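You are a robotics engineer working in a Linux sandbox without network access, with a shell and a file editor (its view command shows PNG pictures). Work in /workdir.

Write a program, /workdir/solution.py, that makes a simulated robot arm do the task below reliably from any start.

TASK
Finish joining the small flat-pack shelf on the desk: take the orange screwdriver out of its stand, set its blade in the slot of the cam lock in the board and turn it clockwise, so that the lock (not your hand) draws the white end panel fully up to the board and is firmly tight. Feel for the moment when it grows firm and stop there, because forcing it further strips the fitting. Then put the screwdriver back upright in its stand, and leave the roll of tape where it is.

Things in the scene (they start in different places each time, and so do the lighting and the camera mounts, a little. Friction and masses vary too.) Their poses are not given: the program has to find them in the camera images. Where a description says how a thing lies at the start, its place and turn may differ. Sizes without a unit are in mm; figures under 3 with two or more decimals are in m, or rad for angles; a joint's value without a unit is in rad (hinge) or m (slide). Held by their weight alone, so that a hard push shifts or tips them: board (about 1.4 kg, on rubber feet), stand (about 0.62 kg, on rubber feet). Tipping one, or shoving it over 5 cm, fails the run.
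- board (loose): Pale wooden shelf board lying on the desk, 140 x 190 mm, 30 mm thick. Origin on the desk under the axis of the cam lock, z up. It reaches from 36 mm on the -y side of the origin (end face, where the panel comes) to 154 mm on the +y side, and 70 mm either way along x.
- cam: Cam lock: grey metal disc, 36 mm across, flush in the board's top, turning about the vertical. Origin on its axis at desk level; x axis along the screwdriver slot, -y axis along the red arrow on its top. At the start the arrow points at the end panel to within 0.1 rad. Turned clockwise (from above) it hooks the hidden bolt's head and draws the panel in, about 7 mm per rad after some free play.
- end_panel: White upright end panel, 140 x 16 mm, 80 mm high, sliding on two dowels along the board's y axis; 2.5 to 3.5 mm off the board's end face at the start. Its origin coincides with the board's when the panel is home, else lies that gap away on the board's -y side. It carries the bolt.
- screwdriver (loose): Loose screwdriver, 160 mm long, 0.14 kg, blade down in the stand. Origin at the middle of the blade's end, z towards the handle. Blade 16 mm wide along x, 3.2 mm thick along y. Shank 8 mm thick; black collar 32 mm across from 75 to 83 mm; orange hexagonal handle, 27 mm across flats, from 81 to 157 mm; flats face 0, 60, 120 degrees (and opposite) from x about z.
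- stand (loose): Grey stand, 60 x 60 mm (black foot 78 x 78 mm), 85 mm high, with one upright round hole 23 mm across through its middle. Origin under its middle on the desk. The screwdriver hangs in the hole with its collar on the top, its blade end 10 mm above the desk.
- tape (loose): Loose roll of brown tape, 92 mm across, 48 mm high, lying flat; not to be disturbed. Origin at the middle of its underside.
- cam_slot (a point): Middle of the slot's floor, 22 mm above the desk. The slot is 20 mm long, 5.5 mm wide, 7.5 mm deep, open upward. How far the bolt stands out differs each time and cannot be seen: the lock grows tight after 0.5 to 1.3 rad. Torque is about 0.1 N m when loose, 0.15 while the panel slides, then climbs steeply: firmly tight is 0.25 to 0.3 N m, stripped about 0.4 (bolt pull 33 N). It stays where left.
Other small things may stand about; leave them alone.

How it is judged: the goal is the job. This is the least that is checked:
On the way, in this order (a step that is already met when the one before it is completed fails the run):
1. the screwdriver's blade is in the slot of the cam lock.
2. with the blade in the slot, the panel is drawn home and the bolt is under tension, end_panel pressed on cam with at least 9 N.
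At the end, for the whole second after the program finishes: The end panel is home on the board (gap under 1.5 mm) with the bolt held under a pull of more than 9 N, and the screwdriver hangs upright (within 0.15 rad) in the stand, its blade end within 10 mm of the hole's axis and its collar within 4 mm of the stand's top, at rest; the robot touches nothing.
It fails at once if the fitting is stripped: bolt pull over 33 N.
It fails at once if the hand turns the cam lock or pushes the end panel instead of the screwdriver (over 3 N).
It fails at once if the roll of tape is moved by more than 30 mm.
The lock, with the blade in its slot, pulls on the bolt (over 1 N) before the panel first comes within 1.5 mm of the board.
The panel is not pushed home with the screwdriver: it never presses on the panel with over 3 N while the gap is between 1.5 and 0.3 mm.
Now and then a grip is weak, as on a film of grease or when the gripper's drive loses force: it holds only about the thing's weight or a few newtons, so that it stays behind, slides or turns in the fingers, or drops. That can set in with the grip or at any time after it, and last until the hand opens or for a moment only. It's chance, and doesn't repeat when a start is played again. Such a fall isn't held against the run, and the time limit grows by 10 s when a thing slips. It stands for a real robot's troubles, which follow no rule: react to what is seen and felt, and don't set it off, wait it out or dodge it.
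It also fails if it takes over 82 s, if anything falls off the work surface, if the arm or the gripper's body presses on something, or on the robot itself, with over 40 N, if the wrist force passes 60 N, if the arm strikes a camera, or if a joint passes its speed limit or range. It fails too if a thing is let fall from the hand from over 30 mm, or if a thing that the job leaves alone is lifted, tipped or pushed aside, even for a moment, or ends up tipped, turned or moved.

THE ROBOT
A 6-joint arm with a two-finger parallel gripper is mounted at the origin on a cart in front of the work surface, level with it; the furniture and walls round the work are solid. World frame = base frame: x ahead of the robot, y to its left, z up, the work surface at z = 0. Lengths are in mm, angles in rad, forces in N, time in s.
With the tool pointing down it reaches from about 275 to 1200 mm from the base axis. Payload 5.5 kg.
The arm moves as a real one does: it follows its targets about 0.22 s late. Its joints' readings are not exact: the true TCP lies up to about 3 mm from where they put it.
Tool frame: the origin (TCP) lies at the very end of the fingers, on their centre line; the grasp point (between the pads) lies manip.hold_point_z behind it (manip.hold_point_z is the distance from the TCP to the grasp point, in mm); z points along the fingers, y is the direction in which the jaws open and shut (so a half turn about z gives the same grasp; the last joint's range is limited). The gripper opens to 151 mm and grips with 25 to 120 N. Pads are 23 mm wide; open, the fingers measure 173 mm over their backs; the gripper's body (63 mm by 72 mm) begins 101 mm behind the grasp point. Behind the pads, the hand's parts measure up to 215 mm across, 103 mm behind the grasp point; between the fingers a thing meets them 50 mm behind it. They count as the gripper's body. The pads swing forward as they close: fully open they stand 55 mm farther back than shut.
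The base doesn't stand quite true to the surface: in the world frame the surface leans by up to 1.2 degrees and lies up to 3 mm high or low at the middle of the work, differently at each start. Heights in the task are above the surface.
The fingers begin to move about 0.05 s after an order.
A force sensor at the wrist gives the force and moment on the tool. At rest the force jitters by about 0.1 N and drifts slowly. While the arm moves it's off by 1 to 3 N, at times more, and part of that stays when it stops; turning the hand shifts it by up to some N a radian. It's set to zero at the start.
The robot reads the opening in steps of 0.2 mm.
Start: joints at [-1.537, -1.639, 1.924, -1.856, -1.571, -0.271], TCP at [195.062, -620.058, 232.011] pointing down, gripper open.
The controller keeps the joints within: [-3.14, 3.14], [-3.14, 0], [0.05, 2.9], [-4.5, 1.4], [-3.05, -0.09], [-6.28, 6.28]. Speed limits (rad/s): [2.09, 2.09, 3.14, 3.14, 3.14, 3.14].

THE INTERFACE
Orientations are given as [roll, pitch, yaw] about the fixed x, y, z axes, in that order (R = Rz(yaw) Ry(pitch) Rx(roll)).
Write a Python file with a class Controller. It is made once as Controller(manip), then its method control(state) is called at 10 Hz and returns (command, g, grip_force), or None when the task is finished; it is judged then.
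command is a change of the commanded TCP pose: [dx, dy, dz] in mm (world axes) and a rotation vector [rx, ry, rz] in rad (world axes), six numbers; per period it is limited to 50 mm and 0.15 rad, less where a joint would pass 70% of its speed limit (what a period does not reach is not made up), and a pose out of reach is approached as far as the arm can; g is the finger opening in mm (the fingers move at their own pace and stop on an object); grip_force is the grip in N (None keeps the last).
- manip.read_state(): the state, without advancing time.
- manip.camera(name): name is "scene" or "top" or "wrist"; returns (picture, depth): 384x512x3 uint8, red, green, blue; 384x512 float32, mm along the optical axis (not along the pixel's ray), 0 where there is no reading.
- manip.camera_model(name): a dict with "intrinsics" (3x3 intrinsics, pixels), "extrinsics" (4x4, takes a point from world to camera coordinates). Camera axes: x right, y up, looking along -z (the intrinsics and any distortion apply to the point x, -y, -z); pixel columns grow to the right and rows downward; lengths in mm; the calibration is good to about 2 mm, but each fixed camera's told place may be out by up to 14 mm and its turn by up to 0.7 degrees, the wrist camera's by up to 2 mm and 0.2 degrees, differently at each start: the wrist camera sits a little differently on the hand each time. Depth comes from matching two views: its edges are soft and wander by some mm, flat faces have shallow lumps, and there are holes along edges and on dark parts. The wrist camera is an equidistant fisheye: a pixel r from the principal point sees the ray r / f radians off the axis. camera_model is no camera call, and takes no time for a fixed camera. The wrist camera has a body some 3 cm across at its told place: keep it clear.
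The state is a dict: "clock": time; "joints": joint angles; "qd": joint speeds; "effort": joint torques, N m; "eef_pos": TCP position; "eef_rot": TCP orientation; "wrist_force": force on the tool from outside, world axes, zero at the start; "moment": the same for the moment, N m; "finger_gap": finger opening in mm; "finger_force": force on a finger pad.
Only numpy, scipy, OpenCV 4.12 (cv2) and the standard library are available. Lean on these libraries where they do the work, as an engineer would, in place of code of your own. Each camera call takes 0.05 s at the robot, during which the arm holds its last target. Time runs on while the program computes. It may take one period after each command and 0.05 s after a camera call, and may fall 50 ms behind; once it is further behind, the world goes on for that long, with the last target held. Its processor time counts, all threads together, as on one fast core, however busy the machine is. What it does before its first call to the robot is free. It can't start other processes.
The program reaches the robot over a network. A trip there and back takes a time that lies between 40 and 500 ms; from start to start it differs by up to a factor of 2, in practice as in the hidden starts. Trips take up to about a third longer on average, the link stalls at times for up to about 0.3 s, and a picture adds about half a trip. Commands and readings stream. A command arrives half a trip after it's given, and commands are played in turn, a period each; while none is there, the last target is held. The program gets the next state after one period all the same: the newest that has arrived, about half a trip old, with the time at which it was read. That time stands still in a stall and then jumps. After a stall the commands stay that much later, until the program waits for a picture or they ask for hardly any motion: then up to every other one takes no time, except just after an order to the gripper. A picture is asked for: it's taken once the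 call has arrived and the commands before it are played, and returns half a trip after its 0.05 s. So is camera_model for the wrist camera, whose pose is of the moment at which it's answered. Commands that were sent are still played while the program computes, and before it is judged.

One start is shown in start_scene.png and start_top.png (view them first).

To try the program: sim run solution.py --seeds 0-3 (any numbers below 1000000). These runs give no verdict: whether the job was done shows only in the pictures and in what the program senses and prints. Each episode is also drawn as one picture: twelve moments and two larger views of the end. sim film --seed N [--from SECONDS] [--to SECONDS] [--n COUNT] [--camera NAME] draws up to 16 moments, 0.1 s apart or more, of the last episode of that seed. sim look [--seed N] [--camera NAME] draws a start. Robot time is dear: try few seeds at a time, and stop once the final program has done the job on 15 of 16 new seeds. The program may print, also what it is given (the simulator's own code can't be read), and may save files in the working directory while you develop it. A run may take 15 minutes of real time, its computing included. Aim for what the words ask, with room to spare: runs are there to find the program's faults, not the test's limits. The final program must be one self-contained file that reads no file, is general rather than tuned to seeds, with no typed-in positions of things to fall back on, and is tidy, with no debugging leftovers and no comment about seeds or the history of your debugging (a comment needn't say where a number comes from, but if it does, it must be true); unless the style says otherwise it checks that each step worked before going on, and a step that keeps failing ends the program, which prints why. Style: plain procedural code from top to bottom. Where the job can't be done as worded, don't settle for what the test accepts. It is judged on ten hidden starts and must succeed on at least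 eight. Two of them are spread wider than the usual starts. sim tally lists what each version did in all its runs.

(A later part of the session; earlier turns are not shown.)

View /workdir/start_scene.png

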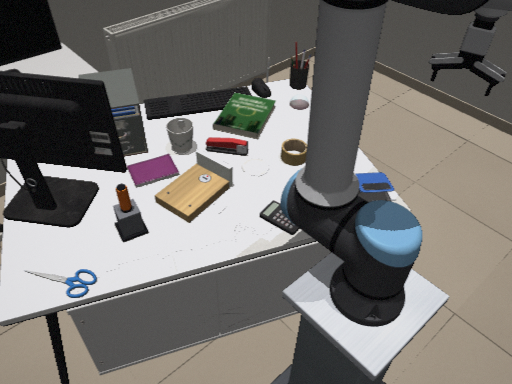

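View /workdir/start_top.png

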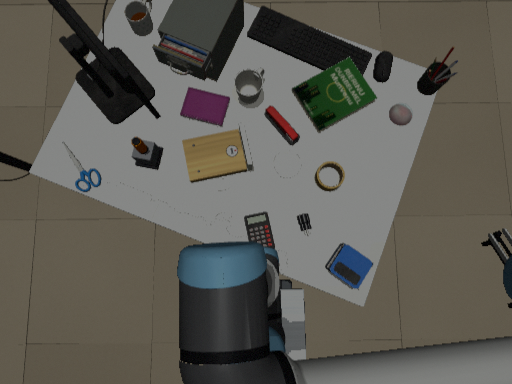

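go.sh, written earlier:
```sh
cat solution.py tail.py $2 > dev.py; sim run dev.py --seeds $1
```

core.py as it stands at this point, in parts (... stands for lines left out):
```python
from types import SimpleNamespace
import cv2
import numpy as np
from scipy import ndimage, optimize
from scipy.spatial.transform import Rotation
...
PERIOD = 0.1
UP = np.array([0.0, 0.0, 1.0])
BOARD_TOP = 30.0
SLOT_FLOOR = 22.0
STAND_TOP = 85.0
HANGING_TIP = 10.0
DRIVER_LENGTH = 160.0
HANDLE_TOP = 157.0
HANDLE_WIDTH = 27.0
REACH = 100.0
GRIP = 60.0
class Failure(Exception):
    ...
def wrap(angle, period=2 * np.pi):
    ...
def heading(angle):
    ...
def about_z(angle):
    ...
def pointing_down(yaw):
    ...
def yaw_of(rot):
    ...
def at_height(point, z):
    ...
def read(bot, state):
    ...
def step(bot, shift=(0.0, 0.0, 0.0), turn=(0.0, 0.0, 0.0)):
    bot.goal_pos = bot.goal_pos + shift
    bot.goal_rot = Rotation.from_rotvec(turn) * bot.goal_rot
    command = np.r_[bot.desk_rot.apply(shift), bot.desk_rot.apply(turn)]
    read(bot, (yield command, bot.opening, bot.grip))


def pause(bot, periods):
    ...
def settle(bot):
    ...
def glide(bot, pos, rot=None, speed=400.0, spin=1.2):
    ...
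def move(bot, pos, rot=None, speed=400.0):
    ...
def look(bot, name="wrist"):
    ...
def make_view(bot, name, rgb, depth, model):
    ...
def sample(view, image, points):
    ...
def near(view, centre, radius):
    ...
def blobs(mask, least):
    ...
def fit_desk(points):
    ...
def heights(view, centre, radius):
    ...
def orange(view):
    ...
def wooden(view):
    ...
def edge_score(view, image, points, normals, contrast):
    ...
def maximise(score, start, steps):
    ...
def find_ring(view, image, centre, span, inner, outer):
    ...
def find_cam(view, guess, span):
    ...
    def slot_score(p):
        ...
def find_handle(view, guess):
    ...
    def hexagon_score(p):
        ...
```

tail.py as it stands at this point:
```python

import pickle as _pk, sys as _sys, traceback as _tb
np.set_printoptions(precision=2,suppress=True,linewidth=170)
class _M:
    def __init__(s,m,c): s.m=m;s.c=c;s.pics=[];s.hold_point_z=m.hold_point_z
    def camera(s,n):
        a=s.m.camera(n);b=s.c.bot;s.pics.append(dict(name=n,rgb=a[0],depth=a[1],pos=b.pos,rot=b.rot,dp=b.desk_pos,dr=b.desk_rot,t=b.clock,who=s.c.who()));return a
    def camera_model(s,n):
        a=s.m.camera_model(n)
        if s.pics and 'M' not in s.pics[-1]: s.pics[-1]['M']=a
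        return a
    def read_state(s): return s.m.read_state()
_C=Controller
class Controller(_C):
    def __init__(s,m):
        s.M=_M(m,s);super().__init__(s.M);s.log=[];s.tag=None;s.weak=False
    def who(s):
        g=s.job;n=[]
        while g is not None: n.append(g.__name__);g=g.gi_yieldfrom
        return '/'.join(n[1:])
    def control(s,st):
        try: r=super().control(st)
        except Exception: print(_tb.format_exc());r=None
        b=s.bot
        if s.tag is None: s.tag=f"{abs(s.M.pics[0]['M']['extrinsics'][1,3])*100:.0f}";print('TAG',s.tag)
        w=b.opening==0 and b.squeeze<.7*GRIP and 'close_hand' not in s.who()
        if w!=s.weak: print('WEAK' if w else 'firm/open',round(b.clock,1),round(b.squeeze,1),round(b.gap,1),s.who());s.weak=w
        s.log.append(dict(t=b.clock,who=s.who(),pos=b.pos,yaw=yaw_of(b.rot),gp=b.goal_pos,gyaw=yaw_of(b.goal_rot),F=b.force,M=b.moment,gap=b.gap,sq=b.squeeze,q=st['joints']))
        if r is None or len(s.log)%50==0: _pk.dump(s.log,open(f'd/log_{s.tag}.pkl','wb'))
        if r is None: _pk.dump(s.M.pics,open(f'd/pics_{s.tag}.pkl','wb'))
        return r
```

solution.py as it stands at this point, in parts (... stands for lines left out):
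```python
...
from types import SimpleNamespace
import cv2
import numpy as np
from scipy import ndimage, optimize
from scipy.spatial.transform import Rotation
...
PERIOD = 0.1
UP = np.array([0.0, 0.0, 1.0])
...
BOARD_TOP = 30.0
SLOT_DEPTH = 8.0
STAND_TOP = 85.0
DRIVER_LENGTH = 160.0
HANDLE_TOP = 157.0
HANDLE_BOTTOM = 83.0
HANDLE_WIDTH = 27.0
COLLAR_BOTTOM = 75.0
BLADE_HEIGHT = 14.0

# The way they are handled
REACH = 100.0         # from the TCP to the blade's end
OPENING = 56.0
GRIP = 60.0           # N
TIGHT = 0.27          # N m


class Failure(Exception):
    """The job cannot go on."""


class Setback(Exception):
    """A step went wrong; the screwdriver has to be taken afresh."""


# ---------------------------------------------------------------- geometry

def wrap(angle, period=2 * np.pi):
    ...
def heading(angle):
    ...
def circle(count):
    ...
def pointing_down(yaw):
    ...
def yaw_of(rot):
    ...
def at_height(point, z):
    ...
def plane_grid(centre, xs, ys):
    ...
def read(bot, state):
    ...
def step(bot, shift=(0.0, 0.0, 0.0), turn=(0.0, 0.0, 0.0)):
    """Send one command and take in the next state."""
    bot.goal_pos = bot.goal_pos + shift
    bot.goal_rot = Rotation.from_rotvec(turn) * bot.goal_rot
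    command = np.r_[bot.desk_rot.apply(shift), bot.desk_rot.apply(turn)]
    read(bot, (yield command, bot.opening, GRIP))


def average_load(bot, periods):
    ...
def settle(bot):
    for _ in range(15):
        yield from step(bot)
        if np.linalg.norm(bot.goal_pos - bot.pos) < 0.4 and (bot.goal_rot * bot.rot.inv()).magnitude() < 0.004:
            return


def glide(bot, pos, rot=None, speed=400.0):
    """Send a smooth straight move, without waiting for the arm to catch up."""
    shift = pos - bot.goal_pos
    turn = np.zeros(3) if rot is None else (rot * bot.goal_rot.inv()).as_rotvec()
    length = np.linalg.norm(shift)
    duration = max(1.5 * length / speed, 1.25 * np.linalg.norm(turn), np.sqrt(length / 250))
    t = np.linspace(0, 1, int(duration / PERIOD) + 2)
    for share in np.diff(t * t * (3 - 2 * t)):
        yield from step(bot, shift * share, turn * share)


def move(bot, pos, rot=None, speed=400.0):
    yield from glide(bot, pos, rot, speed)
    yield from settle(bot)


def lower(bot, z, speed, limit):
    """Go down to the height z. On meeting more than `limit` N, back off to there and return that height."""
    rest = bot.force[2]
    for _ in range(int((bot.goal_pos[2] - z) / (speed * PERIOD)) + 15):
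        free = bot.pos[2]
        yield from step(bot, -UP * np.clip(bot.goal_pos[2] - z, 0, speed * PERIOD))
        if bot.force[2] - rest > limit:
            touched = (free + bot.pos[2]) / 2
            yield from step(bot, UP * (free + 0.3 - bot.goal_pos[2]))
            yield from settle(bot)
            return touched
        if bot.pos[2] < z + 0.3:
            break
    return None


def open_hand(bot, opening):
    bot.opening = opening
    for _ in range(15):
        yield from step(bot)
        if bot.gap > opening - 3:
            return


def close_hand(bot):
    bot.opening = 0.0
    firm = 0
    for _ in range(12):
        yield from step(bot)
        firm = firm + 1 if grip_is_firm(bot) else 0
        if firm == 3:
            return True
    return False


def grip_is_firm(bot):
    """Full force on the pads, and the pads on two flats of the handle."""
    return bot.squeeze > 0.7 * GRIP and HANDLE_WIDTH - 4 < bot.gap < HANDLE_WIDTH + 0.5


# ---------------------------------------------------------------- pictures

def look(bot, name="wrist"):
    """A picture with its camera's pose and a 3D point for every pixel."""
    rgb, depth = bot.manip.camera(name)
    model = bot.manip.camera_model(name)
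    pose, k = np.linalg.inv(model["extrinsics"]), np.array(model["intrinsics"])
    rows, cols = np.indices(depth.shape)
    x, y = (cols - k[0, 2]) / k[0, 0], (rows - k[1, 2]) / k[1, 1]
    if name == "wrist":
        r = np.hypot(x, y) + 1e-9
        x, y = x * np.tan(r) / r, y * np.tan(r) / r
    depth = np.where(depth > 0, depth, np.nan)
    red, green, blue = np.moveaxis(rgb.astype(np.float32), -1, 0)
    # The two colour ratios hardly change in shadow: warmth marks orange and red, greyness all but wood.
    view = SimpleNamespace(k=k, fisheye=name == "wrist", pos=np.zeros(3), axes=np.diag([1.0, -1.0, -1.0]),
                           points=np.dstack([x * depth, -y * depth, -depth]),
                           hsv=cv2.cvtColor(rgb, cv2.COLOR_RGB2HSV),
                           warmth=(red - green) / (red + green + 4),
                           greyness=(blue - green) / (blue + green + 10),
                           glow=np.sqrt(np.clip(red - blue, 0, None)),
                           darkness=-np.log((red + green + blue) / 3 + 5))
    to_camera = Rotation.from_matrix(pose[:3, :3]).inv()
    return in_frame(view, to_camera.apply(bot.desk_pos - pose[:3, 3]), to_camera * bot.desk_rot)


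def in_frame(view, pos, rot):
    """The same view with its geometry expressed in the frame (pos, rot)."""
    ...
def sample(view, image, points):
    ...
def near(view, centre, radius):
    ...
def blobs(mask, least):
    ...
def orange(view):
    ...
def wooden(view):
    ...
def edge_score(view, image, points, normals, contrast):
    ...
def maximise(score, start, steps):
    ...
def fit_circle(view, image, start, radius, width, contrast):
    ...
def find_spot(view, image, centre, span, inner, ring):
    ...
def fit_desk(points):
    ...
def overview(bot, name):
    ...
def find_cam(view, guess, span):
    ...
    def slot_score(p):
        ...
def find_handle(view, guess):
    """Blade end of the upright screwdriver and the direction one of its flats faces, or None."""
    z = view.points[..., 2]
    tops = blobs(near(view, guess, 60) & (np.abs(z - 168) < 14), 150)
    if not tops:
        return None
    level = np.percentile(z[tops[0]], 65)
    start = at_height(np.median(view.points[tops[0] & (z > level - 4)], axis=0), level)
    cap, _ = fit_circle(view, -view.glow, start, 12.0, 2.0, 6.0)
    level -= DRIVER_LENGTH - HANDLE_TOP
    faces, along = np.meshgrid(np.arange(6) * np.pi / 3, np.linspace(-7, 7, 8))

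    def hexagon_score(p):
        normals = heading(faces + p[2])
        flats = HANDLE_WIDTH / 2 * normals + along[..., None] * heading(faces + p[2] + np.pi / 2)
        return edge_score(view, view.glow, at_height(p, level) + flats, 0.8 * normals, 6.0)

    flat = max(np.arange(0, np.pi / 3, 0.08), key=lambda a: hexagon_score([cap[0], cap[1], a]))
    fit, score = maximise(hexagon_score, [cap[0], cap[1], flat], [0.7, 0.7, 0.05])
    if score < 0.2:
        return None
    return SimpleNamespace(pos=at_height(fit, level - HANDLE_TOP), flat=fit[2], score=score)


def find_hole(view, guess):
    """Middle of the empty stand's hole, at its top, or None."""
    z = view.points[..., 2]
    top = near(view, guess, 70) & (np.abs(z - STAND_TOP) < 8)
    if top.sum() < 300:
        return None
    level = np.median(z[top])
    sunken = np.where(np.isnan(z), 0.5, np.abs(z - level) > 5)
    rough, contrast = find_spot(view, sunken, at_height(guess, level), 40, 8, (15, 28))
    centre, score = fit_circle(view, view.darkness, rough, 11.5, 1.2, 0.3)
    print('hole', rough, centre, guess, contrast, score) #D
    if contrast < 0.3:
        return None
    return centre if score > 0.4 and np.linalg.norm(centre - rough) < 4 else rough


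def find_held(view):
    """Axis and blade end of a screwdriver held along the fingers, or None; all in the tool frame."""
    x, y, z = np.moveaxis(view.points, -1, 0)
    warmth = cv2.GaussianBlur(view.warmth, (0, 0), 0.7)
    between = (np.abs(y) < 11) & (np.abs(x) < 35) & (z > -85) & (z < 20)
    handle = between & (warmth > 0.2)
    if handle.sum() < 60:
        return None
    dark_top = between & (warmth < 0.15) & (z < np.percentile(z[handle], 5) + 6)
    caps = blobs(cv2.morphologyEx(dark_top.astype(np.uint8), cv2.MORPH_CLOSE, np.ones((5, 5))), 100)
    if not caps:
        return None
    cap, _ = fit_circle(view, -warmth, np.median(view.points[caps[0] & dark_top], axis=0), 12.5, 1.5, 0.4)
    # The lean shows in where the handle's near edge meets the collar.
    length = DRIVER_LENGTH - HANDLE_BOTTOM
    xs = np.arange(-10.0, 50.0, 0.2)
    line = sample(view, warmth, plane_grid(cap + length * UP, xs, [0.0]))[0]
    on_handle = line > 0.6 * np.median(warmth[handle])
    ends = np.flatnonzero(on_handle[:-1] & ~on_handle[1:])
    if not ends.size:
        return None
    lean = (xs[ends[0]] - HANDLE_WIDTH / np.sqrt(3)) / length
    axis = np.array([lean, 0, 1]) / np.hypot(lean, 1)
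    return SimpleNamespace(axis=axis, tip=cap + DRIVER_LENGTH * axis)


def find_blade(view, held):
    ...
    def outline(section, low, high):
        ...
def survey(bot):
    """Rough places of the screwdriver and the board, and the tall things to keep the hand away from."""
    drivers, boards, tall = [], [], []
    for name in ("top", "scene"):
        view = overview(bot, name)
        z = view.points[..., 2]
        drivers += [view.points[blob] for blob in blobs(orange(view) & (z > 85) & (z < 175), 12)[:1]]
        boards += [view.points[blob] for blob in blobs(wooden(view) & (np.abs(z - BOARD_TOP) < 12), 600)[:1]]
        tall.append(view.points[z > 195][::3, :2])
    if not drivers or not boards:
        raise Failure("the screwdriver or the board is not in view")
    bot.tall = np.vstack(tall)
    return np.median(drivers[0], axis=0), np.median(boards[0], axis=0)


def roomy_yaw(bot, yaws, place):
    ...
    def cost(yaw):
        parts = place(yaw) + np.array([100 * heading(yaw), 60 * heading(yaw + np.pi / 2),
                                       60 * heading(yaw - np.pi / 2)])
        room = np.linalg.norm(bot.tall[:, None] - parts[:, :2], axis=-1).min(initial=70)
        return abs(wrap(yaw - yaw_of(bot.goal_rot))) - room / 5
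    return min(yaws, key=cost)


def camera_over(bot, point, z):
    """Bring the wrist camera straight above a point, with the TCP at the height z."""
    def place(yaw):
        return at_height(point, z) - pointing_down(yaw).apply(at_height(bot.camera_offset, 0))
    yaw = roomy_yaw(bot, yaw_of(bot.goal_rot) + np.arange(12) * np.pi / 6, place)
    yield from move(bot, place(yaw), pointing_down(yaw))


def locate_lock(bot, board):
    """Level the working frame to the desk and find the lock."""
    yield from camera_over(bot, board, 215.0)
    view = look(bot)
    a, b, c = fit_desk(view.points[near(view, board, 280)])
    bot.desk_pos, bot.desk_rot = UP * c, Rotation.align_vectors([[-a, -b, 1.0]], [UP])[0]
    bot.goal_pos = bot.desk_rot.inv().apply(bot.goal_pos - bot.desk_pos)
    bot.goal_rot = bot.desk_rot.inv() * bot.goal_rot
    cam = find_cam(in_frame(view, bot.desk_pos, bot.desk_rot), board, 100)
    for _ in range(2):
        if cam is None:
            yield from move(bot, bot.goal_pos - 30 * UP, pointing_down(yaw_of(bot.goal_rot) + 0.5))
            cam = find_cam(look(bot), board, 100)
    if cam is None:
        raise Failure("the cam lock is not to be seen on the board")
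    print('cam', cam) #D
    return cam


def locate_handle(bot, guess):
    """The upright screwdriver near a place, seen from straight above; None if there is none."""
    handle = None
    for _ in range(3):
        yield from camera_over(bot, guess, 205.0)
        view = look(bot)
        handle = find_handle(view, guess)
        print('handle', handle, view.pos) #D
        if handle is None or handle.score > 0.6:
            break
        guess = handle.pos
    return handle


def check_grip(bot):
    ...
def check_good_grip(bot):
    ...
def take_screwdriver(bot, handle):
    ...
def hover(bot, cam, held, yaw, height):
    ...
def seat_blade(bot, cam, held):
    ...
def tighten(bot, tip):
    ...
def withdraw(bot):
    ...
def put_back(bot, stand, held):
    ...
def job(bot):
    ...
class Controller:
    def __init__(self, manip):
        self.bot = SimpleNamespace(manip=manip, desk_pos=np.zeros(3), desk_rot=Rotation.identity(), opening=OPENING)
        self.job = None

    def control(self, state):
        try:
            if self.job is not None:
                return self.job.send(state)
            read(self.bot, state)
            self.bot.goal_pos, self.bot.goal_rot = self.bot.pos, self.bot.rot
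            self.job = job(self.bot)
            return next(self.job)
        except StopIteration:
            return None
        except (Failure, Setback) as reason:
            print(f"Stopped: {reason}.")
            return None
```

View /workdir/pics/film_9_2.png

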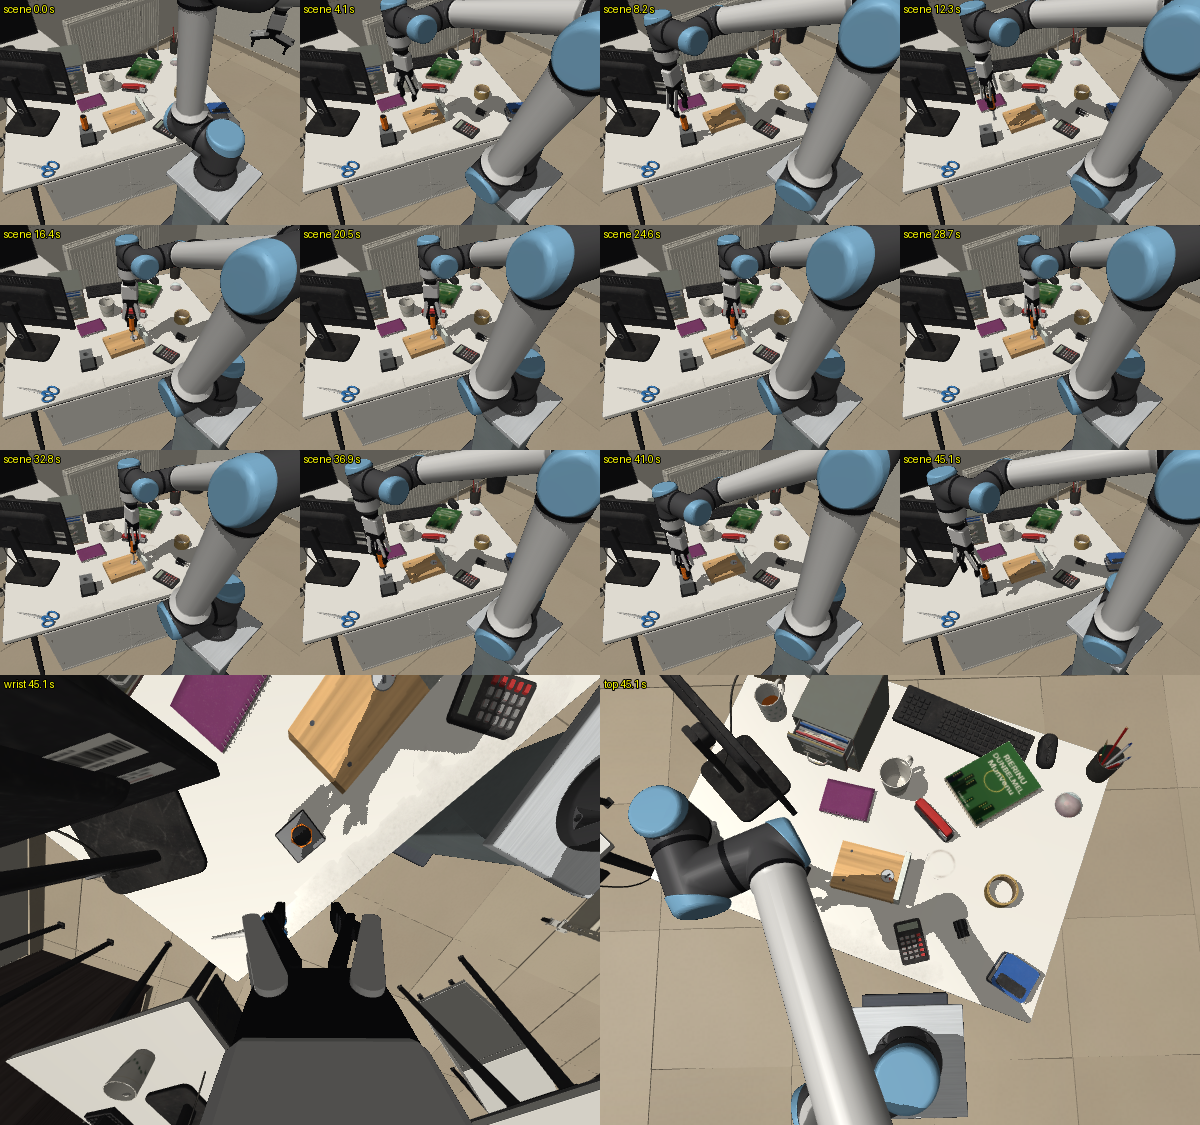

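```bash
cd /workdir; python3 - <<'E'
s=open('solution.py').read()
def rep(a,b):
    global s
    assert s.count(a)==1,a
    s=s.replace(a,b)
def between(a,b,new):
    global s
    i=s.index(a);j=s.index(b,i) if b else len(s);s=s[:i]+new+s[j:]
between("# The way they are handled","class Failure",'''# The way they are handled
REACH = 100.0         # from the TCP to the blade's end
OPENING = 56.0
LOOK_HEIGHT = 205.0   # of the TCP; the fingers pass over the screwdriver in its stand
CARRY_GRIP = 30.0     # N
FULL_GRIP = 60.0      # N
TIGHT = 0.28          # N m
STEEPEST = 1.7        # N m per rad, with margin, once the panel is home


''')
rep("bot.opening, GRIP))","bot.opening, bot.grip))")
between("def glide(","# ---------------------------------------------------------------- pictures",'''def glide(bot, pos, rot=None, speed=400.0):
    """Send a smooth straight move. A descent is broken off if the grip gives way during it."""
    shift = pos - bot.goal_pos
    turn = np.zeros(3) if rot is None else (rot * bot.goal_rot.inv()).as_rotvec()
    length = np.linalg.norm(shift)
    duration = max(1.5 * length / speed, 1.25 * np.linalg.norm(turn), np.sqrt(length / 250))
    t = np.linspace(0, 1, int(duration / PERIOD) + 2)
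    watch = shift[2] < -5 and bot.held is not None and grip_is_firm(bot)
    for share in np.diff(t * t * (3 - 2 * t)):
        yield from step(bot, shift * share, turn * share)
        if watch and not grip_is_firm(bot):
            yield from step(bot, UP * np.clip(bot.pos[2] - bot.goal_pos[2], 0, 30))
            return


def move(bot, pos, rot=None, speed=400.0):
    yield from glide(bot, pos, rot, speed)
    yield from settle(bot)


def lower(bot, z, speed):
    """Creep down to the height z. On meeting something, back off to there and return that height."""
    rest = bot.force[2]
    for _ in range(int((bot.goal_pos[2] - z) / 0.2) + 15):
        free = bot.pos[2]
        lowest = max(z, bot.pos[2] - 3.0)  # the target never leads by more than a mild push
        yield from step(bot, -UP * np.clip(bot.goal_pos[2] - lowest, 0, speed * PERIOD))
        if bot.force[2] - rest > 2.5:
            touched = (free + bot.pos[2]) / 2
            yield from step(bot, UP * (free + 0.3 - bot.goal_pos[2]))
            yield from settle(bot)
            return touched
        if bot.pos[2] < z + 0.5:
            break
    return None


def grip_is_firm(bot):
    return bot.squeeze > 0.7 * bot.grip and HANDLE_WIDTH - 5 < bot.gap < HANDLE_WIDTH + 5


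def open_hand(bot):
    bot.opening, bot.held = OPENING, None
    for _ in range(15):
        if bot.gap > OPENING - 8:
            return
        yield from step(bot)


def close_hand(bot):
    """Close, gently over the last millimetres; True if the grip is then firm."""
    for bot.opening in np.arange(min(bot.opening, 36.0), HANDLE_WIDTH - 2, -5.0):
        yield from step(bot)
    bot.opening = 0.0
    firm = 0
    for _ in range(9):
        yield from step(bot)
        firm = firm + 1 if grip_is_firm(bot) else 0
        if firm == 3:
            return True
    return False


def renew_grip(bot):
    """With the blade resting on something, let go and grip again before the screwdriver can topple."""
    for opening, periods in ((33.0, 1), (38.0, 2), (46.0, 2)):
        bot.opening = opening
        yield from average_load(bot, periods)
        bot.opening = 0.0
        yield from average_load(bot, 7)
        print('renew', opening, bot.gap, bot.squeeze, bot.force) #D
        if grip_is_firm(bot):
            return
        if bot.gap < 15:
            break
    raise Setback("the grip cannot be renewed")


''')
rep('''    if score < 0.2:
        return None
''','''    stand_top = z[near(view, fit, 32) & (np.abs(z - STAND_TOP) < 15)]
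    if score < 0.2 or stand_top.size < 100 or abs(level - np.median(stand_top) - HANDLE_TOP + COLLAR_BOTTOM) > 4:
        return None
''')
between("    if contrast < 0.3:","def find_held",'''    return centre if contrast > 0.3 and score > 0.45 and np.linalg.norm(centre - rough) < 8 else None


def find_fallen(view):
    """Middle of a handle that is not in its stand, and the points on it; or None."""
    z = view.points[..., 2]
    for blob in blobs(orange(view) & (z > 3) & (z < 190), 25):
        points = view.points[blob]
        middle = np.median(points, axis=0)
        if 18 < np.percentile(np.linalg.norm(points - middle, axis=1), 90) < 50:
            return SimpleNamespace(middle=middle, points=points)
    return None


def lying_pose(view, points):
    """Axis (towards the blade) and blade end of the lying screwdriver, from the points on its handle."""
    middle = points.mean(axis=0)
    axis = np.linalg.svd(points - middle, full_matrices=False)[2][0]
    across = np.cross(UP, axis) / np.hypot(*axis[:2])
    frame = np.array([axis, across, np.cross(axis, across)])
    low, high = np.percentile((points - middle) @ frame.T, [3, 97], axis=0)
    middle = middle + np.array([(low[0] + high[0]) / 2, (low[1] + high[1]) / 2, high[2] - 14.5]) @ frame

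    def shank_score(sign):
        line = middle + sign * np.arange(50.0, 105.0, 2.0)[:, None] * axis
        scores = []
        for aside in np.arange(-6.0, 7.0, 2.0):
            for image, contrast in ((view.darkness, 0.5), (view.points[..., 2], 5.0)):
                left, on, right = (sample(view, image, line + (aside + d) * across) for d in (-9, 0, 9))
                scores.append(np.nan_to_num(np.tanh((on - np.maximum(left, right)) / contrast)).mean())
        return np.reshape(scores, (-1, 2)).sum(axis=1).max()

    print('lying', middle, axis, high - low, shank_score(1), shank_score(-1)) #D
    axis = axis * max((1, -1), key=shank_score)
    return SimpleNamespace(axis=axis, tip=middle + axis * (HANDLE_TOP + HANDLE_BOTTOM) / 2)


''')
rep("return SimpleNamespace(axis=axis, tip=cap + DRIVER_LENGTH * axis)\n",'''return SimpleNamespace(axis=axis, tip=cap + DRIVER_LENGTH * axis, crosswise=False)


def find_held_crosswise(view, held):
    """Correct the pose of a screwdriver held across the fingers from its shank's depth, or None; tool frame."""
    towards_camera = np.cross([0.0, 1.0, 0.0], held.axis)
    frame = np.array([-held.axis, [0.0, 1.0, 0.0], towards_camera])
    along, aside, out = np.moveaxis((view.points - held.tip) @ frame.T, -1, 0)
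    handle = orange(view) & (np.abs(aside) < 10) & (np.abs(out - 13) < 15) & (along > 40) & (along < 170)
    if handle.sum() < 60:
        return None
    slide = np.percentile(along[handle], 1) - HANDLE_BOTTOM
    ridge = []
    for place in np.arange(20.0, 66.0, 5.0):
        piece = (np.abs(along - slide - place) < 2.5) & (np.abs(aside) < 10) & (np.abs(out) < 20)
        if piece.sum() > 10:
            crest = piece & (out > np.percentile(out[piece], 70))
            ridge.append([place, aside[crest].mean(), out[crest].mean() - 4])
    if len(ridge) < 6:
        return None
    places, asides, outs = np.transpose(ridge)
    slope, end = np.polyfit(places, outs, 1)
    print('cross', slide, slope, end, asides, outs) #D
    axis = (held.axis - slope * towards_camera) / np.hypot(1, slope)
    return SimpleNamespace(axis=axis, tip=held.tip + np.array([slide, asides.mean(), end]) @ frame, crosswise=True)
''')
rep("[::3, :2])","[::3])")
rep("bot.tall[:, None] - parts","bot.tall[:, None, :2] - parts")
rep("def camera_over(bot, point, z):\n    \"\"\"Bring the wrist camera straight above a point, with the TCP at the height z.\"\"\"","def camera_over(bot, point, z=LOOK_HEIGHT):\n    \"\"\"Bring the wrist camera straight above a point, with the TCP at the height z.\"\"\"")
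rep("camera_over(bot, board, 215.0)","camera_over(bot, board)")
between("def locate_handle(","class Controller",'''def empty_hand(bot):
    """Open the hand and draw it back along the fingers to where it can move freely."""
    yield from open_hand(bot)
    if bot.goal_pos[2] < LOOK_HEIGHT - 15:
        back = bot.goal_pos - bot.goal_rot.apply(45 * UP)
        if bot.goal_rot.apply(UP)[2] > -0.95:
            yield from glide(bot, back)
        yield from glide(bot, at_height(bot.goal_pos, LOOK_HEIGHT))


def inspect_stand(bot):
    """Look into the stand from straight above; return the handle if the screwdriver hangs there."""
    for attempt in range(3):
        yield from camera_over(bot, bot.stand)
        view = look(bot)
        handle = find_handle(view, bot.stand)
        print('handle', round(bot.clock,1), handle, view.pos) #D
        if handle is None:
            hole = find_hole(view, bot.stand)
            if hole is not None:
                bot.stand = hole
                return None
            yield from glide(bot, bot.goal_pos, pointing_down(yaw_of(bot.goal_rot) + 0.5))
        else:
            bot.stand = handle.pos
            if handle.score > 0.55 or attempt > 0:
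                return handle
    return None


def check_grip(bot):
    """Measure how the screwdriver lies in the hand (bot.held); return the picture."""
    if bot.gap < 15:
        bot.held = None
        raise Setback("the screwdriver has slipped out of the hand")
    view = look(bot)
    local = in_frame(view, bot.pos, bot.rot)
    bot.held = (find_held_crosswise(local, bot.held) if bot.held.crosswise else find_held(local)) or bot.held
    print('  held', round(bot.clock,1), bot.held.tip, round(bot.held.axis[0],3), round(bot.gap,1), round(bot.squeeze)) #D
    return view


def bring_blade(bot, point, rot, speed=400.0):
    """Bring the blade's end to a point, making up for any slide on the way; return the picture from there."""
    for _ in range(4):
        yield from move(bot, point - rot.apply(bot.held.tip), rot, speed)
        view = check_grip(bot)
        if np.linalg.norm(bot.goal_pos + bot.goal_rot.apply(bot.held.tip) - point) < 4:
            return view
    raise Setback("the screwdriver keeps sliding in the hand")


def grip_handle(bot, held):
    for _ in range(3):
        if (yield from close_hand(bot)):
            bot.held = held
            return
        yield from open_hand(bot)
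    raise Setback("no firm grip on the handle")


def take_screwdriver(bot, handle):
    """Grip two flats of the handle and lift the screwdriver clear of the stand."""
    yaw = roomy_yaw(bot, handle.flat + np.pi / 2 + np.arange(6) * np.pi / 3, lambda _: handle.pos)
    rot = pointing_down(yaw)
    yield from glide(bot, handle.pos + UP * (DRIVER_LENGTH + 25), rot)
    yield from move(bot, handle.pos + UP * REACH, speed=200.0)
    seen = find_held(in_frame(look(bot), bot.pos, bot.rot))
    if seen is not None:
        cap = seen.tip - DRIVER_LENGTH * seen.axis
        print('cap', cap) #D
        yield from glide(bot, bot.goal_pos + rot.apply([0, np.clip(cap[1], -5, 5), 0]))
    bot.grip = CARRY_GRIP
    yield from grip_handle(bot, SimpleNamespace(axis=UP, tip=REACH * UP, crosswise=False))
    yield from move(bot, bot.goal_pos + UP * (COLLAR_BOTTOM + 20), speed=200.0)
    check_grip(bot)
    if not grip_is_firm(bot) or bot.held.tip[2] > REACH + 10:
        raise Setback("the screwdriver slides in the hand as it is lifted")


def hover(bot, yaw, height):
    """Hold the blade, firmly gripped, over the wood behind the lock; return the picture and the blade."""
    spot = bot.cam.pos - 38 * heading(yaw)
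    for _ in range(3):
        before = bot.held.tip[2]
        view = yield from bring_blade(bot, spot + UP * height, pointing_down(yaw))
        if bot.held.tip[2] > REACH + 28 or abs(bot.held.axis[0]) > 0.09:
            break
        if grip_is_firm(bot) and abs(bot.held.tip[2] - before) < 3:
            return view, find_blade(in_frame(view, bot.pos, bot.rot), bot.held)
        print("The grip has given way; renewing it with the blade on the board.")
        yield from move(bot, bot.goal_pos - UP * (height - 4), speed=100.0)
        yield from lower(bot, bot.goal_pos[2] - 6, 6.0)
        yield from renew_grip(bot)
        check_grip(bot)
    raise Setback("the screwdriver sits badly in the hand")


def seat_blade(bot):
    """Set the blade on the slot's floor; return its end in the tool frame and the load felt just before."""
    yaw = bot.cam.angle - np.pi / 2
    behind = bot.cam.pos - 38 * heading(yaw)
    yield from glide(bot, at_height(behind, bot.goal_pos[2]), pointing_down(yaw))
    _, blade = yield from hover(bot, yaw, 55.0)
    misses = 0
    for _ in range(6):
        if blade is not None:
            angle = blade.angle
            yaw += wrap(bot.cam.angle + angle - yaw, np.pi)
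        else:
            angle = None
            yaw += 0.3
        view, blade = yield from hover(bot, yaw, 10.0)
        bot.cam = find_cam(view, bot.cam.pos, 25) or bot.cam
        print('cam', bot.cam) #D
        if blade is None or blade.angle != angle:
            continue
        rot = pointing_down(yaw + wrap(bot.cam.angle + angle - yaw, np.pi))
        aside = (0.0, 1.3, -1.3)[misses % 3] * heading(bot.cam.angle + np.pi / 2)
        entry = bot.cam.pos + aside - rot.apply(blade.tip)
        yield from move(bot, entry + 3 * UP, rot)
        rest = yield from average_load(bot, 4)
        check_grip(bot)
        if grip_is_firm(bot) and abs(bot.held.tip[2] - blade.tip[2]) < 1.5:
            touched = yield from lower(bot, entry[2] - SLOT_DEPTH - 2, 5.0)
            print('touched', bot.clock, touched and touched - entry[2]) #D
            check_grip(bot)
            depth = bot.cam.pos[2] - (bot.goal_pos[2] - bot.held.tip[2])
            print('depth', depth) #D
            if depth > SLOT_DEPTH - 3.5:
                return blade.tip, rest
            if not grip_is_firm(bot):
                yield from renew_grip(bot)
            misses += 1
        yield from move(bot, at_height(bot.goal_pos, bot.cam.pos[2] + bot.held.tip[2] + 10))
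        check_grip(bot)
    raise Setback("the blade does not go into the slot")


def ease_off(bot, tip):
    """Turn back within the slot's play, to take the load off the blade."""
    rot = pointing_down(yaw_of(bot.rot) + 0.14)
    yield from move(bot, bot.goal_pos + bot.goal_rot.apply(tip) - rot.apply(tip), rot)


def tighten(bot, tip, rest):
    """Turn clockwise about the blade until the lock is firm.

    The target angle never leads the measured one by more than would bring the torque to its goal if
    the steep rise began at once, so neither the arm's lag nor a stalled link can overtighten.
    """
    bot.grip = FULL_GRIP
    yield from average_load(bot, 3)
    start = yaw_of(bot.rot)
    turns, torques = [], []
    regrips = 0
    for _ in range(350):
        if not grip_is_firm(bot):
            regrips += 1
            if regrips > 3 or bot.gap < 15:
                raise Setback("the grip keeps giving way")
            print("The grip has given way; renewing it with the blade in the slot.")
            yield from ease_off(bot, tip)
            yield from renew_grip(bot)
            turns, torques = [], []
        force, moment = bot.force - rest[0], bot.moment - rest[1]
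        lever = bot.rot.apply(tip)
        turns.append(wrap(start - yaw_of(bot.rot)))
        torques.append(moment[2] - np.cross(lever, force)[2] / 1000)
        if turns[-1] > 1.9 or (turns[-1] > 0.6 and len(turns) > 30 and max(torques[-15:]) < 0.04):
            raise Setback("the lock does not grow tight")
        # Firm means clearly above the torque that sliding the panel took a little earlier.
        earlier = [t for a, t in zip(turns, torques) if 0.08 < turns[-1] - a < 0.16]
        goal = np.clip(np.mean(earlier or [0.0]) + 0.06, TIGHT, TIGHT + 0.035)
        ordered = wrap(start - yaw_of(bot.goal_rot))
        if np.mean(torques[-5:]) > goal - 0.008:
            break
        safe = np.mean(turns[-3:]) + min((goal - np.mean(torques[-3:])) / STEEPEST, 0.085)
        turn = -UP * np.clip(safe - ordered, 0, 0.018)
        yield from step(bot, np.cross(lever, turn) + 0.015 * at_height(force, 0), turn)
    else:
        raise Setback("the lock does not grow tight")
    print(f"Lock tight at {np.mean(torques[-5:]):.3f} N m after {turns[-1]:.2f} rad.")
    print('curve', round(bot.clock,1), np.interp(turns[-1] - np.array([.6,.45,.3,.2,.15,.1,.06,.03,0]), turns, ndimage.uniform_filter1d(torques, 3)), force) #D
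    bot.tight = True
    yield from ease_off(bot, tip)


def withdraw(bot):
    """Lift the blade just out of the slot and make sure that the screwdriver comes along."""
    seated = bot.goal_pos
    for _ in range(3):
        if not grip_is_firm(bot):
            yield from renew_grip(bot)
        yield from move(bot, seated + 4 * UP)
        check_grip(bot)
        if grip_is_firm(bot) and bot.goal_pos[2] - bot.held.tip[2] > bot.cam.pos[2] - SLOT_DEPTH + 2.5:
            bot.grip = CARRY_GRIP
            return
        yield from lower(bot, seated[2], 6.0)
        yield from renew_grip(bot)
    raise Setback("the screwdriver stays behind in the slot")


def pick_up_fallen(bot):
    """Find the screwdriver on the desk and lift it, gripped across its handle."""
    between = (bot.stand + bot.cam.pos) / 2
    yield from camera_over(bot, between, 280.0)
    fallen = find_fallen(look(bot)) or find_fallen(overview(bot, "scene")) or find_fallen(overview(bot, "top"))
    if fallen is None:
        raise Failure("the screwdriver is neither in its stand nor to be seen on the desk")
    yield from camera_over(bot, fallen.middle)
    view = look(bot)
    fallen = find_fallen(view)
    if fallen is None:
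        raise Setback("the fallen screwdriver is not where it seemed to be")
    lying = lying_pose(view, fallen.points)
    clutter = np.vstack([bot.tall, view.points[view.points[..., 2] < 130][::2]])

    def grasp(tilt, place):
        """TCP pose with the fingers leaning towards the blade and the camera on the blade's side."""
        rot = pointing_down(np.arctan2(lying.axis[1], lying.axis[0])) * Rotation.from_rotvec([0, tilt, 0])
        return lying.tip - place * lying.axis + rot.apply(UP) * (12.0 - 11.5 * np.sin(tilt)) / np.cos(tilt), rot

    def in_the_way(choice):
        pos, rot = grasp(*choice)
        x, y, z = np.abs((clutter - pos) @ rot.as_matrix() - 3 * UP * -1).T
        fingers = (x < 14) & (y > 20) & (y < 42) & (z < 60) & (clutter[:, 2] > pos[2])
        hand = (x < 40) & (y < 70) & (z > 55) & (z < 300) & (clutter[:, 2] > pos[2] + 25)
        wrist = (np.hypot(x, y) < 120) & (z > 200) & (z < 480)
        cramped = np.hypot(*(pos - rot.apply(400 * UP))[:2]) < 300
        return max(np.sum(fingers | hand | wrist) - 10, 0) + 50 * cramped

    choice = min([(tilt, place) for tilt in (0.5, 0.3) for place in (112, 100, 126, 140)], key=in_the_way)
    print('choice', choice, in_the_way(choice)) #D
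    pos, rot = grasp(*choice)
    yield from glide(bot, at_height(pos - rot.apply(40 * UP), 150.0), rot)
    yield from glide(bot, pos - rot.apply(40 * UP))
    yield from move(bot, pos + 3 * UP, speed=80.0)
    yield from lower(bot, pos[2], 6.0)
    bot.grip = FULL_GRIP
    to_tool = bot.goal_rot.inv()
    yield from grip_handle(bot, SimpleNamespace(axis=to_tool.apply(lying.axis), crosswise=True,
                                                tip=to_tool.apply(lying.tip - bot.goal_pos)))
    yield from move(bot, at_height(bot.goal_pos, 240.0), speed=250.0)
    check_grip(bot)


def put_back(bot):
    """Hang the screwdriver in the stand, upright however it lies in the hand."""
    check_grip(bot)
    if bot.held.crosswise:  # the hand comes from the side, pointing along the desk and a little outwards
        outwards = np.arctan2(bot.stand[1], bot.stand[0])
        yaw = outwards - 2.0
        yield from glide(bot, bot.goal_pos, pointing_down(yaw))
    else:
        yaw = roomy_yaw(bot, yaw_of(bot.goal_rot) + np.arange(12) * np.pi / 6, lambda _: bot.stand)
        yield from glide(bot, at_height(bot.goal_pos, max(bot.goal_pos[2], STAND_TOP + 35 + bot.held.tip[2])))

    def upright():
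        return pointing_down(yaw) * Rotation.from_rotvec([0, -np.arctan2(bot.held.axis[0], bot.held.axis[2]), 0])

    view = yield from bring_blade(bot, at_height(bot.stand, STAND_TOP + 55) - 18 * heading(yaw), upright())
    hole = find_hole(view, bot.stand)
    if hole is None:
        hole = at_height(bot.stand, STAND_TOP)
    bot.stand = hole
    rot = upright()
    for aside in [np.zeros(3), *(4.5 * heading(yaw + np.array([0, 2, 1, 3]) * np.pi / 2))]:
        yield from bring_blade(bot, hole + aside + 6 * UP, rot)
        if (yield from lower(bot, hole[2] - 4 - rot.apply(bot.held.tip)[2], 8.0)) is None:
            break
        yield from glide(bot, bot.goal_pos + 6 * UP)
    else:
        raise Setback("the blade does not go into the stand")
    yield from bring_blade(bot, hole + aside / 2 - (COLLAR_BOTTOM - 7) * UP, rot, 120.0)
    t = yield from lower(bot, hole[2] - COLLAR_BOTTOM - 1 - rot.apply(bot.held.tip)[2], 7.0)
    print('collar', aside, t and t + rot.apply(bot.held.tip)[2] - hole[2]) #D
    yield from open_hand(bot)


def job(bot):
    camera = np.linalg.inv(bot.manip.camera_model("wrist")["extrinsics"])[:3, 3]
    bot.camera_offset = bot.rot.inv().apply(camera - bot.pos)
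    bot.stand, board = survey(bot)
    bot.cam = yield from locate_lock(bot, board)
    setbacks = 0
    while True:
        try:
            if bot.held is None:
                yield from empty_hand(bot)
                handle = yield from inspect_stand(bot)
                if handle is None:
                    yield from pick_up_fallen(bot)
                elif bot.tight:
                    print("Done: the lock is tight and the screwdriver hangs in its stand.")
                    return
                else:
                    yield from take_screwdriver(bot, handle)
                    tip, rest = yield from seat_blade(bot)
                    yield from tighten(bot, tip, rest)
                    yield from withdraw(bot)
            yield from put_back(bot)
        except Setback as reason:
            setbacks += 1
            if setbacks > 4:
                raise Failure(f"too many setbacks; the last: {reason}") from reason
            print(f"Setback at {bot.clock:.1f} s: {reason}.")


''')
rep("desk_rot=Rotation.identity(), opening=OPENING)","desk_rot=Rotation.identity(),\n                                   opening=OPENING, grip=CARRY_GRIP, held=None, tight=False)")
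rep("except (Failure, Setback) as","except Failure as")
rep(" - 3 * UP * -1).T",").T")
open('solution.py','w').write(s)
E
sed -i 's/w=b.opening==0 and b.squeeze<.7\*GRIP and/w=b.held is not None and b.squeeze<.7*min(b.grip,30) and/' tail.py
sh go.sh 5-8
```

```text
seed 5: ran (43.67 s, 0.54 s of it while the program computed)
  peaks (forces smoothed over 0.04 s; joint_speed as a share of its limit): {'wrist_N': 14.56, 'joint_speed': 0.45}
  printed:
    TAG 45533
    cam namespace(pos=array([507.72,  15.56,  30.74]), angle=np.float64(-0.12878475491279393), q=(np.float64(0.7823423743247986), np.float64(0.9127456545829773)))
    handle 6.8 namespace(pos=array([ 545.14, -385.69,   13.86]), flat=np.float64(0.26537608694938053), score=np.float64(0.9379420280456543)) [ 532.77 -384.31  427.81]
    cap [  0.41  -0.62 -60.33]
      held 11.4 [-2.88  0.74 99.33] -0.021 26.1 30
      held 14.6 [-3.63  0.71 99.68] -0.026 26.1 30
    blade [-3.63  0.71 99.68] [-3.13  0.46 99.68] 0.52 [0.99 0.56 0.68]
      held 16.9 [-3.72  0.79 99.55] -0.026 26.1 30
    blade [-3.72  0.79 99.55] [-2.97  0.54 99.55] 0.52 [0.99 0.56 0.7 ]
    cam namespace(pos=array([509.52,  17.47,  31.39]), angle=np.float64(-0.1339096586012338), q=(np.float64(0.7937667965888977), np.float64(0.9285247921943665)))
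      held 18.4 [-3.28  0.72 99.43] -0.023 26.1 30
    touched 21.1583 -6.011295154422427
      held 21.2 [-3.32  0.83 99.34] -0.023 26.1 30
    depth 5.333264852673057
    Lock tight at 0.274 N m after 0.93 rad.
    curve 29.3 [0.12 0.17 0.19 0.19 0.2  0.19 0.23 0.25 0.28] [ 0.81  0.2  -0.61]
      held 30.6 [-2.93  0.7  99.62] -0.021 25.2 63
      held 30.6 [-2.89  0.68 99.48] -0.021 25.2 63
      held 33.9 [-3.33  0.58 99.75] -0.023 25.2 63
    hole [ 543.14 -385.69   87.44] [ 546.93 -385.37   87.44] [ 545.14 -385.69   13.86] 0.9330562353134155 0.990395724773407
      held 35.2 [ -3.27   0.71 100.12] -0.023 25.2 63
      held 38.3 [ -2.89   0.68 100.13] -0.021 25.2 63
    collar [0. 0. 0.] -72.89577004692485
    handle 42.1 namespace(pos=array([ 546.99, -383.36,   13.91]), flat=np.float64(0.11492525101773737), score=np.float64(0.9505586624145508)) [ 546.86 -385.35  427.81]
    Done: the lock is tight and the screwdriver hangs in its stand.
seed 6: stopped at 82.00 s: out of time (82.0 s, 0.5 s of it while the program computed)
  peaks (forces smoothed over 0.04 s; joint_speed as a share of its limit): {'wrist_N': 6.09, 'joint_speed': 0.44}
  printed:
    TAG 44402
    cam namespace(pos=array([538.15,  24.39,  30.61]), angle=np.float64(-0.020687616701904832), q=(np.float64(0.724199116230011), np.float64(0.9059244394302368)))
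    handle 6.5 namespace(pos=array([ 528.99, -200.3 ,   13.42]), flat=np.float64(0.5560582473919755), score=np.float64(0.9079927802085876)) [ 544.78 -190.7   427.81]
    cap [ -0.83   2.39 -60.43]
      held 14.2 [-3.23  0.68 99.25] -0.015 26.1 30
      held 19.7 [-3.34  0.77 99.4 ] -0.015 26.1 30
    blade [-3.34  0.77 99.4 ] [-3.59  1.02 99.4 ] 2.62 [0.59 0.47 0.94]
      held 22.9 [-3.68  0.7  99.4 ] -0.018 26.1 30
    blade [-3.68  0.7  99.4 ] [-3.68  0.95 99.4 ] 2.62 [0.56 0.46 0.88]
    cam namespace(pos=array([538.15,  24.39,  30.61]), angle=np.float64(-0.020687616701904832), q=(np.float64(0.724199116230011), np.float64(0.9059244394302368)))
      held 25.4 [-3.3   0.71 99.32] -0.015 26.1 30
    touched 28.1833 None
      held 28.2 [ -3.33   0.96 100.13] -0.015 26.1 30
    depth 10.732081633206533
    Setback at 63.7 s: the lock does not grow tight.
      held 63.7 [-3.33  0.75 99.62] -0.015 25.2 63
      held 67.5 [-2.97  0.67 99.68] -0.013 25.2 63
      held 69.7 [-2.97  0.64 99.61] -0.013 25.2 63
      held 73.6 [-3.69  0.66 99.6 ] -0.018 25.2 63
    collar [0. 0. 0.] None
    handle 80.8 None [ 312.48 -350.83  419.02]
    hole [ 528.99 -203.3    88.74] [ 530.87 -200.77   88.74] [ 528.99 -200.3    85.  ] 0.4235302209854126 0.6876027584075928
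seed 7: ran (44.45 s, 0.33 s of it while the program computed)
  peaks (forces smoothed over 0.04 s; joint_speed as a share of its limit): {'wrist_N': 16.49, 'joint_speed': 0.5}
  printed:
    TAG 44544
    cam namespace(pos=array([552.91, 170.3 ,  30.76]), angle=np.float64(-0.21558271034259394), q=(np.float64(0.7734843492507935), np.float64(0.9285985827445984)))
    handle 6.1 namespace(pos=array([402.92, 244.33,  12.06]), flat=np.float64(0.7600133291187261), score=np.float64(0.9325637221336365)) [394.33 229.45 427.82]
    cap [  1.8   -1.11 -60.5 ]
      held 10.4 [-1.09 -0.32 99.29] -0.018 26.1 30
      held 12.9 [-0.61 -0.5  99.69] -0.015 26.1 30
    blade [-0.61 -0.5  99.69] [-0.11 -0.25 99.69] 0.52 [0.98 0.5  0.66]
      held 15.0 [-0.73 -0.51 99.57] -0.015 26.1 30
    blade [-0.73 -0.51 99.57] [ 0.27 -0.26 99.57] 0.52 [0.98 0.57 0.66]
    cam namespace(pos=array([556.15, 170.05,  31.56]), angle=np.float64(-0.19839440512589224), q=(np.float64(0.7585120797157288), np.float64(0.8894936442375183)))
      held 16.6 [-0.67 -0.46 99.47] -0.015 26.1 30
    touched 19.3333 -5.996681769478911
      held 19.3 [-0.63 -0.42 99.32] -0.015 26.1 30
    depth 5.225610201443839
    Lock tight at 0.273 N m after 1.46 rad.
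    curve 31.0 [0.13 0.18 0.18 0.19 0.2  0.21 0.24 0.24 0.28] [-0.13 -0.19 -0.13]
      held 32.5 [-0.68 -0.47 99.51] -0.015 25.2 63
      held 32.5 [-1.17 -0.46 99.6 ] -0.018 25.2 63
      held 34.8 [-0.16 -0.54 99.69] -0.013 25.2 63
    hole [405.92 243.33  85.89] [404.95 243.81  85.89] [402.92 244.33  12.06] 0.8437256813049316 0.8296379446983337
      held 36.0 [ -0.62  -0.41 100.02] -0.015 25.2 63
      held 39.1 [-0.36 -0.44 99.84] -0.013 25.2 63
    collar [0. 0. 0.] -72.74755719993915
    handle 42.9 namespace(pos=array([405.29, 244.42,  12.56]), flat=np.float64(0.5658907950458876), score=np.float64(0.9198396801948547)) [404.91 243.88 427.81]
    Done: the lock is tight and the screwdriver hangs in its stand.
seed 8: ran (49.64 s, 0.28 s of it while the program computed)
  peaks (forces smoothed over 0.04 s; joint_speed as a share of its limit): {'wrist_N': 19.6, 'joint_speed': 0.47}
  printed:
    TAG 46061
    cam namespace(pos=array([506.02,  55.59,  30.5 ]), angle=np.float64(0.19058560113453335), q=(np.float64(0.807724118232727), np.float64(0.9304859638214111)))
    handle 7.3 namespace(pos=array([ 467.4 , -398.59,   13.82]), flat=np.float64(0.17864064716574068), score=np.float64(0.9283230304718018)) [ 460.93 -395.4   427.8 ]
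    cap [  1.4   -0.74 -59.56]
      held 12.2 [  0.91  -0.38 100.22] -0.002 26.1 30
      held 15.2 [ -0.28  -0.39 100.58] -0.01 26.1 30
    blade [ -0.28  -0.39 100.58] [ -0.03  -0.39 100.58] 0.52 [0.99 0.53 0.65]
      held 17.4 [  0.24  -0.47 100.35] -0.008 26.1 30
    blade [  0.24  -0.47 100.35] [  0.74  -0.22 100.35] 0.52 [0.99 0.57 0.69]
    cam namespace(pos=array([509.01,  55.42,  31.14]), angle=np.float64(0.20825990191870933), q=(np.float64(0.7018527388572693), np.float64(0.9437939524650574)))
      held 19.3 [  0.13  -0.38 100.31] -0.008 26.1 30
    touched 22.2083 -6.414725995492489
      held 22.2 [  0.6   -0.37 100.1 ] -0.005 26.1 30
    depth 5.650556376754373
    Lock tight at 0.272 N m after 1.26 rad.
    curve 34.1 [0.12 0.18 0.18 0.19 0.18 0.18 0.21 0.23 0.29] [ 0.41 -0.45  0.33]
      held 35.7 [  0.57  -0.37 100.36] -0.005 25.2 63
      held 35.7 [  1.11  -0.49 100.48] -0.002 25.2 63
      held 39.5 [  0.51  -0.47 100.53] -0.005 25.2 63
    hole [ 467.4  -396.59   87.21] [ 470.26 -398.34   87.21] [ 467.4  -398.59   13.82] 0.9039413928985596 0.9154449701309204
      held 40.9 [ -0.1   -0.37 100.84] -0.01 25.2 63
      held 44.1 [  0.98  -0.38 100.82] -0.002 25.2 63
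    collar [0. 0. 0.] -73.36782687656014
    handle 48.1 namespace(pos=array([ 469.88, -396.32,   13.28]), flat=np.float64(0.13338249119021572), score=np.float64(0.9275358319282532)) [ 470.2  -398.32  427.8 ]
    Done: the lock is tight and the screwdriver hangs in its stand.
seed 5 drawn, picture: /workdir/pics/film_13_5.png
seed 6 drawn, picture: /workdir/pics/film_13_6.png
seed 7 drawn, picture: /workdir/pics/film_13_7.png
seed 8 drawn, picture: /workdir/pics/film_13_8.png
4 run
```

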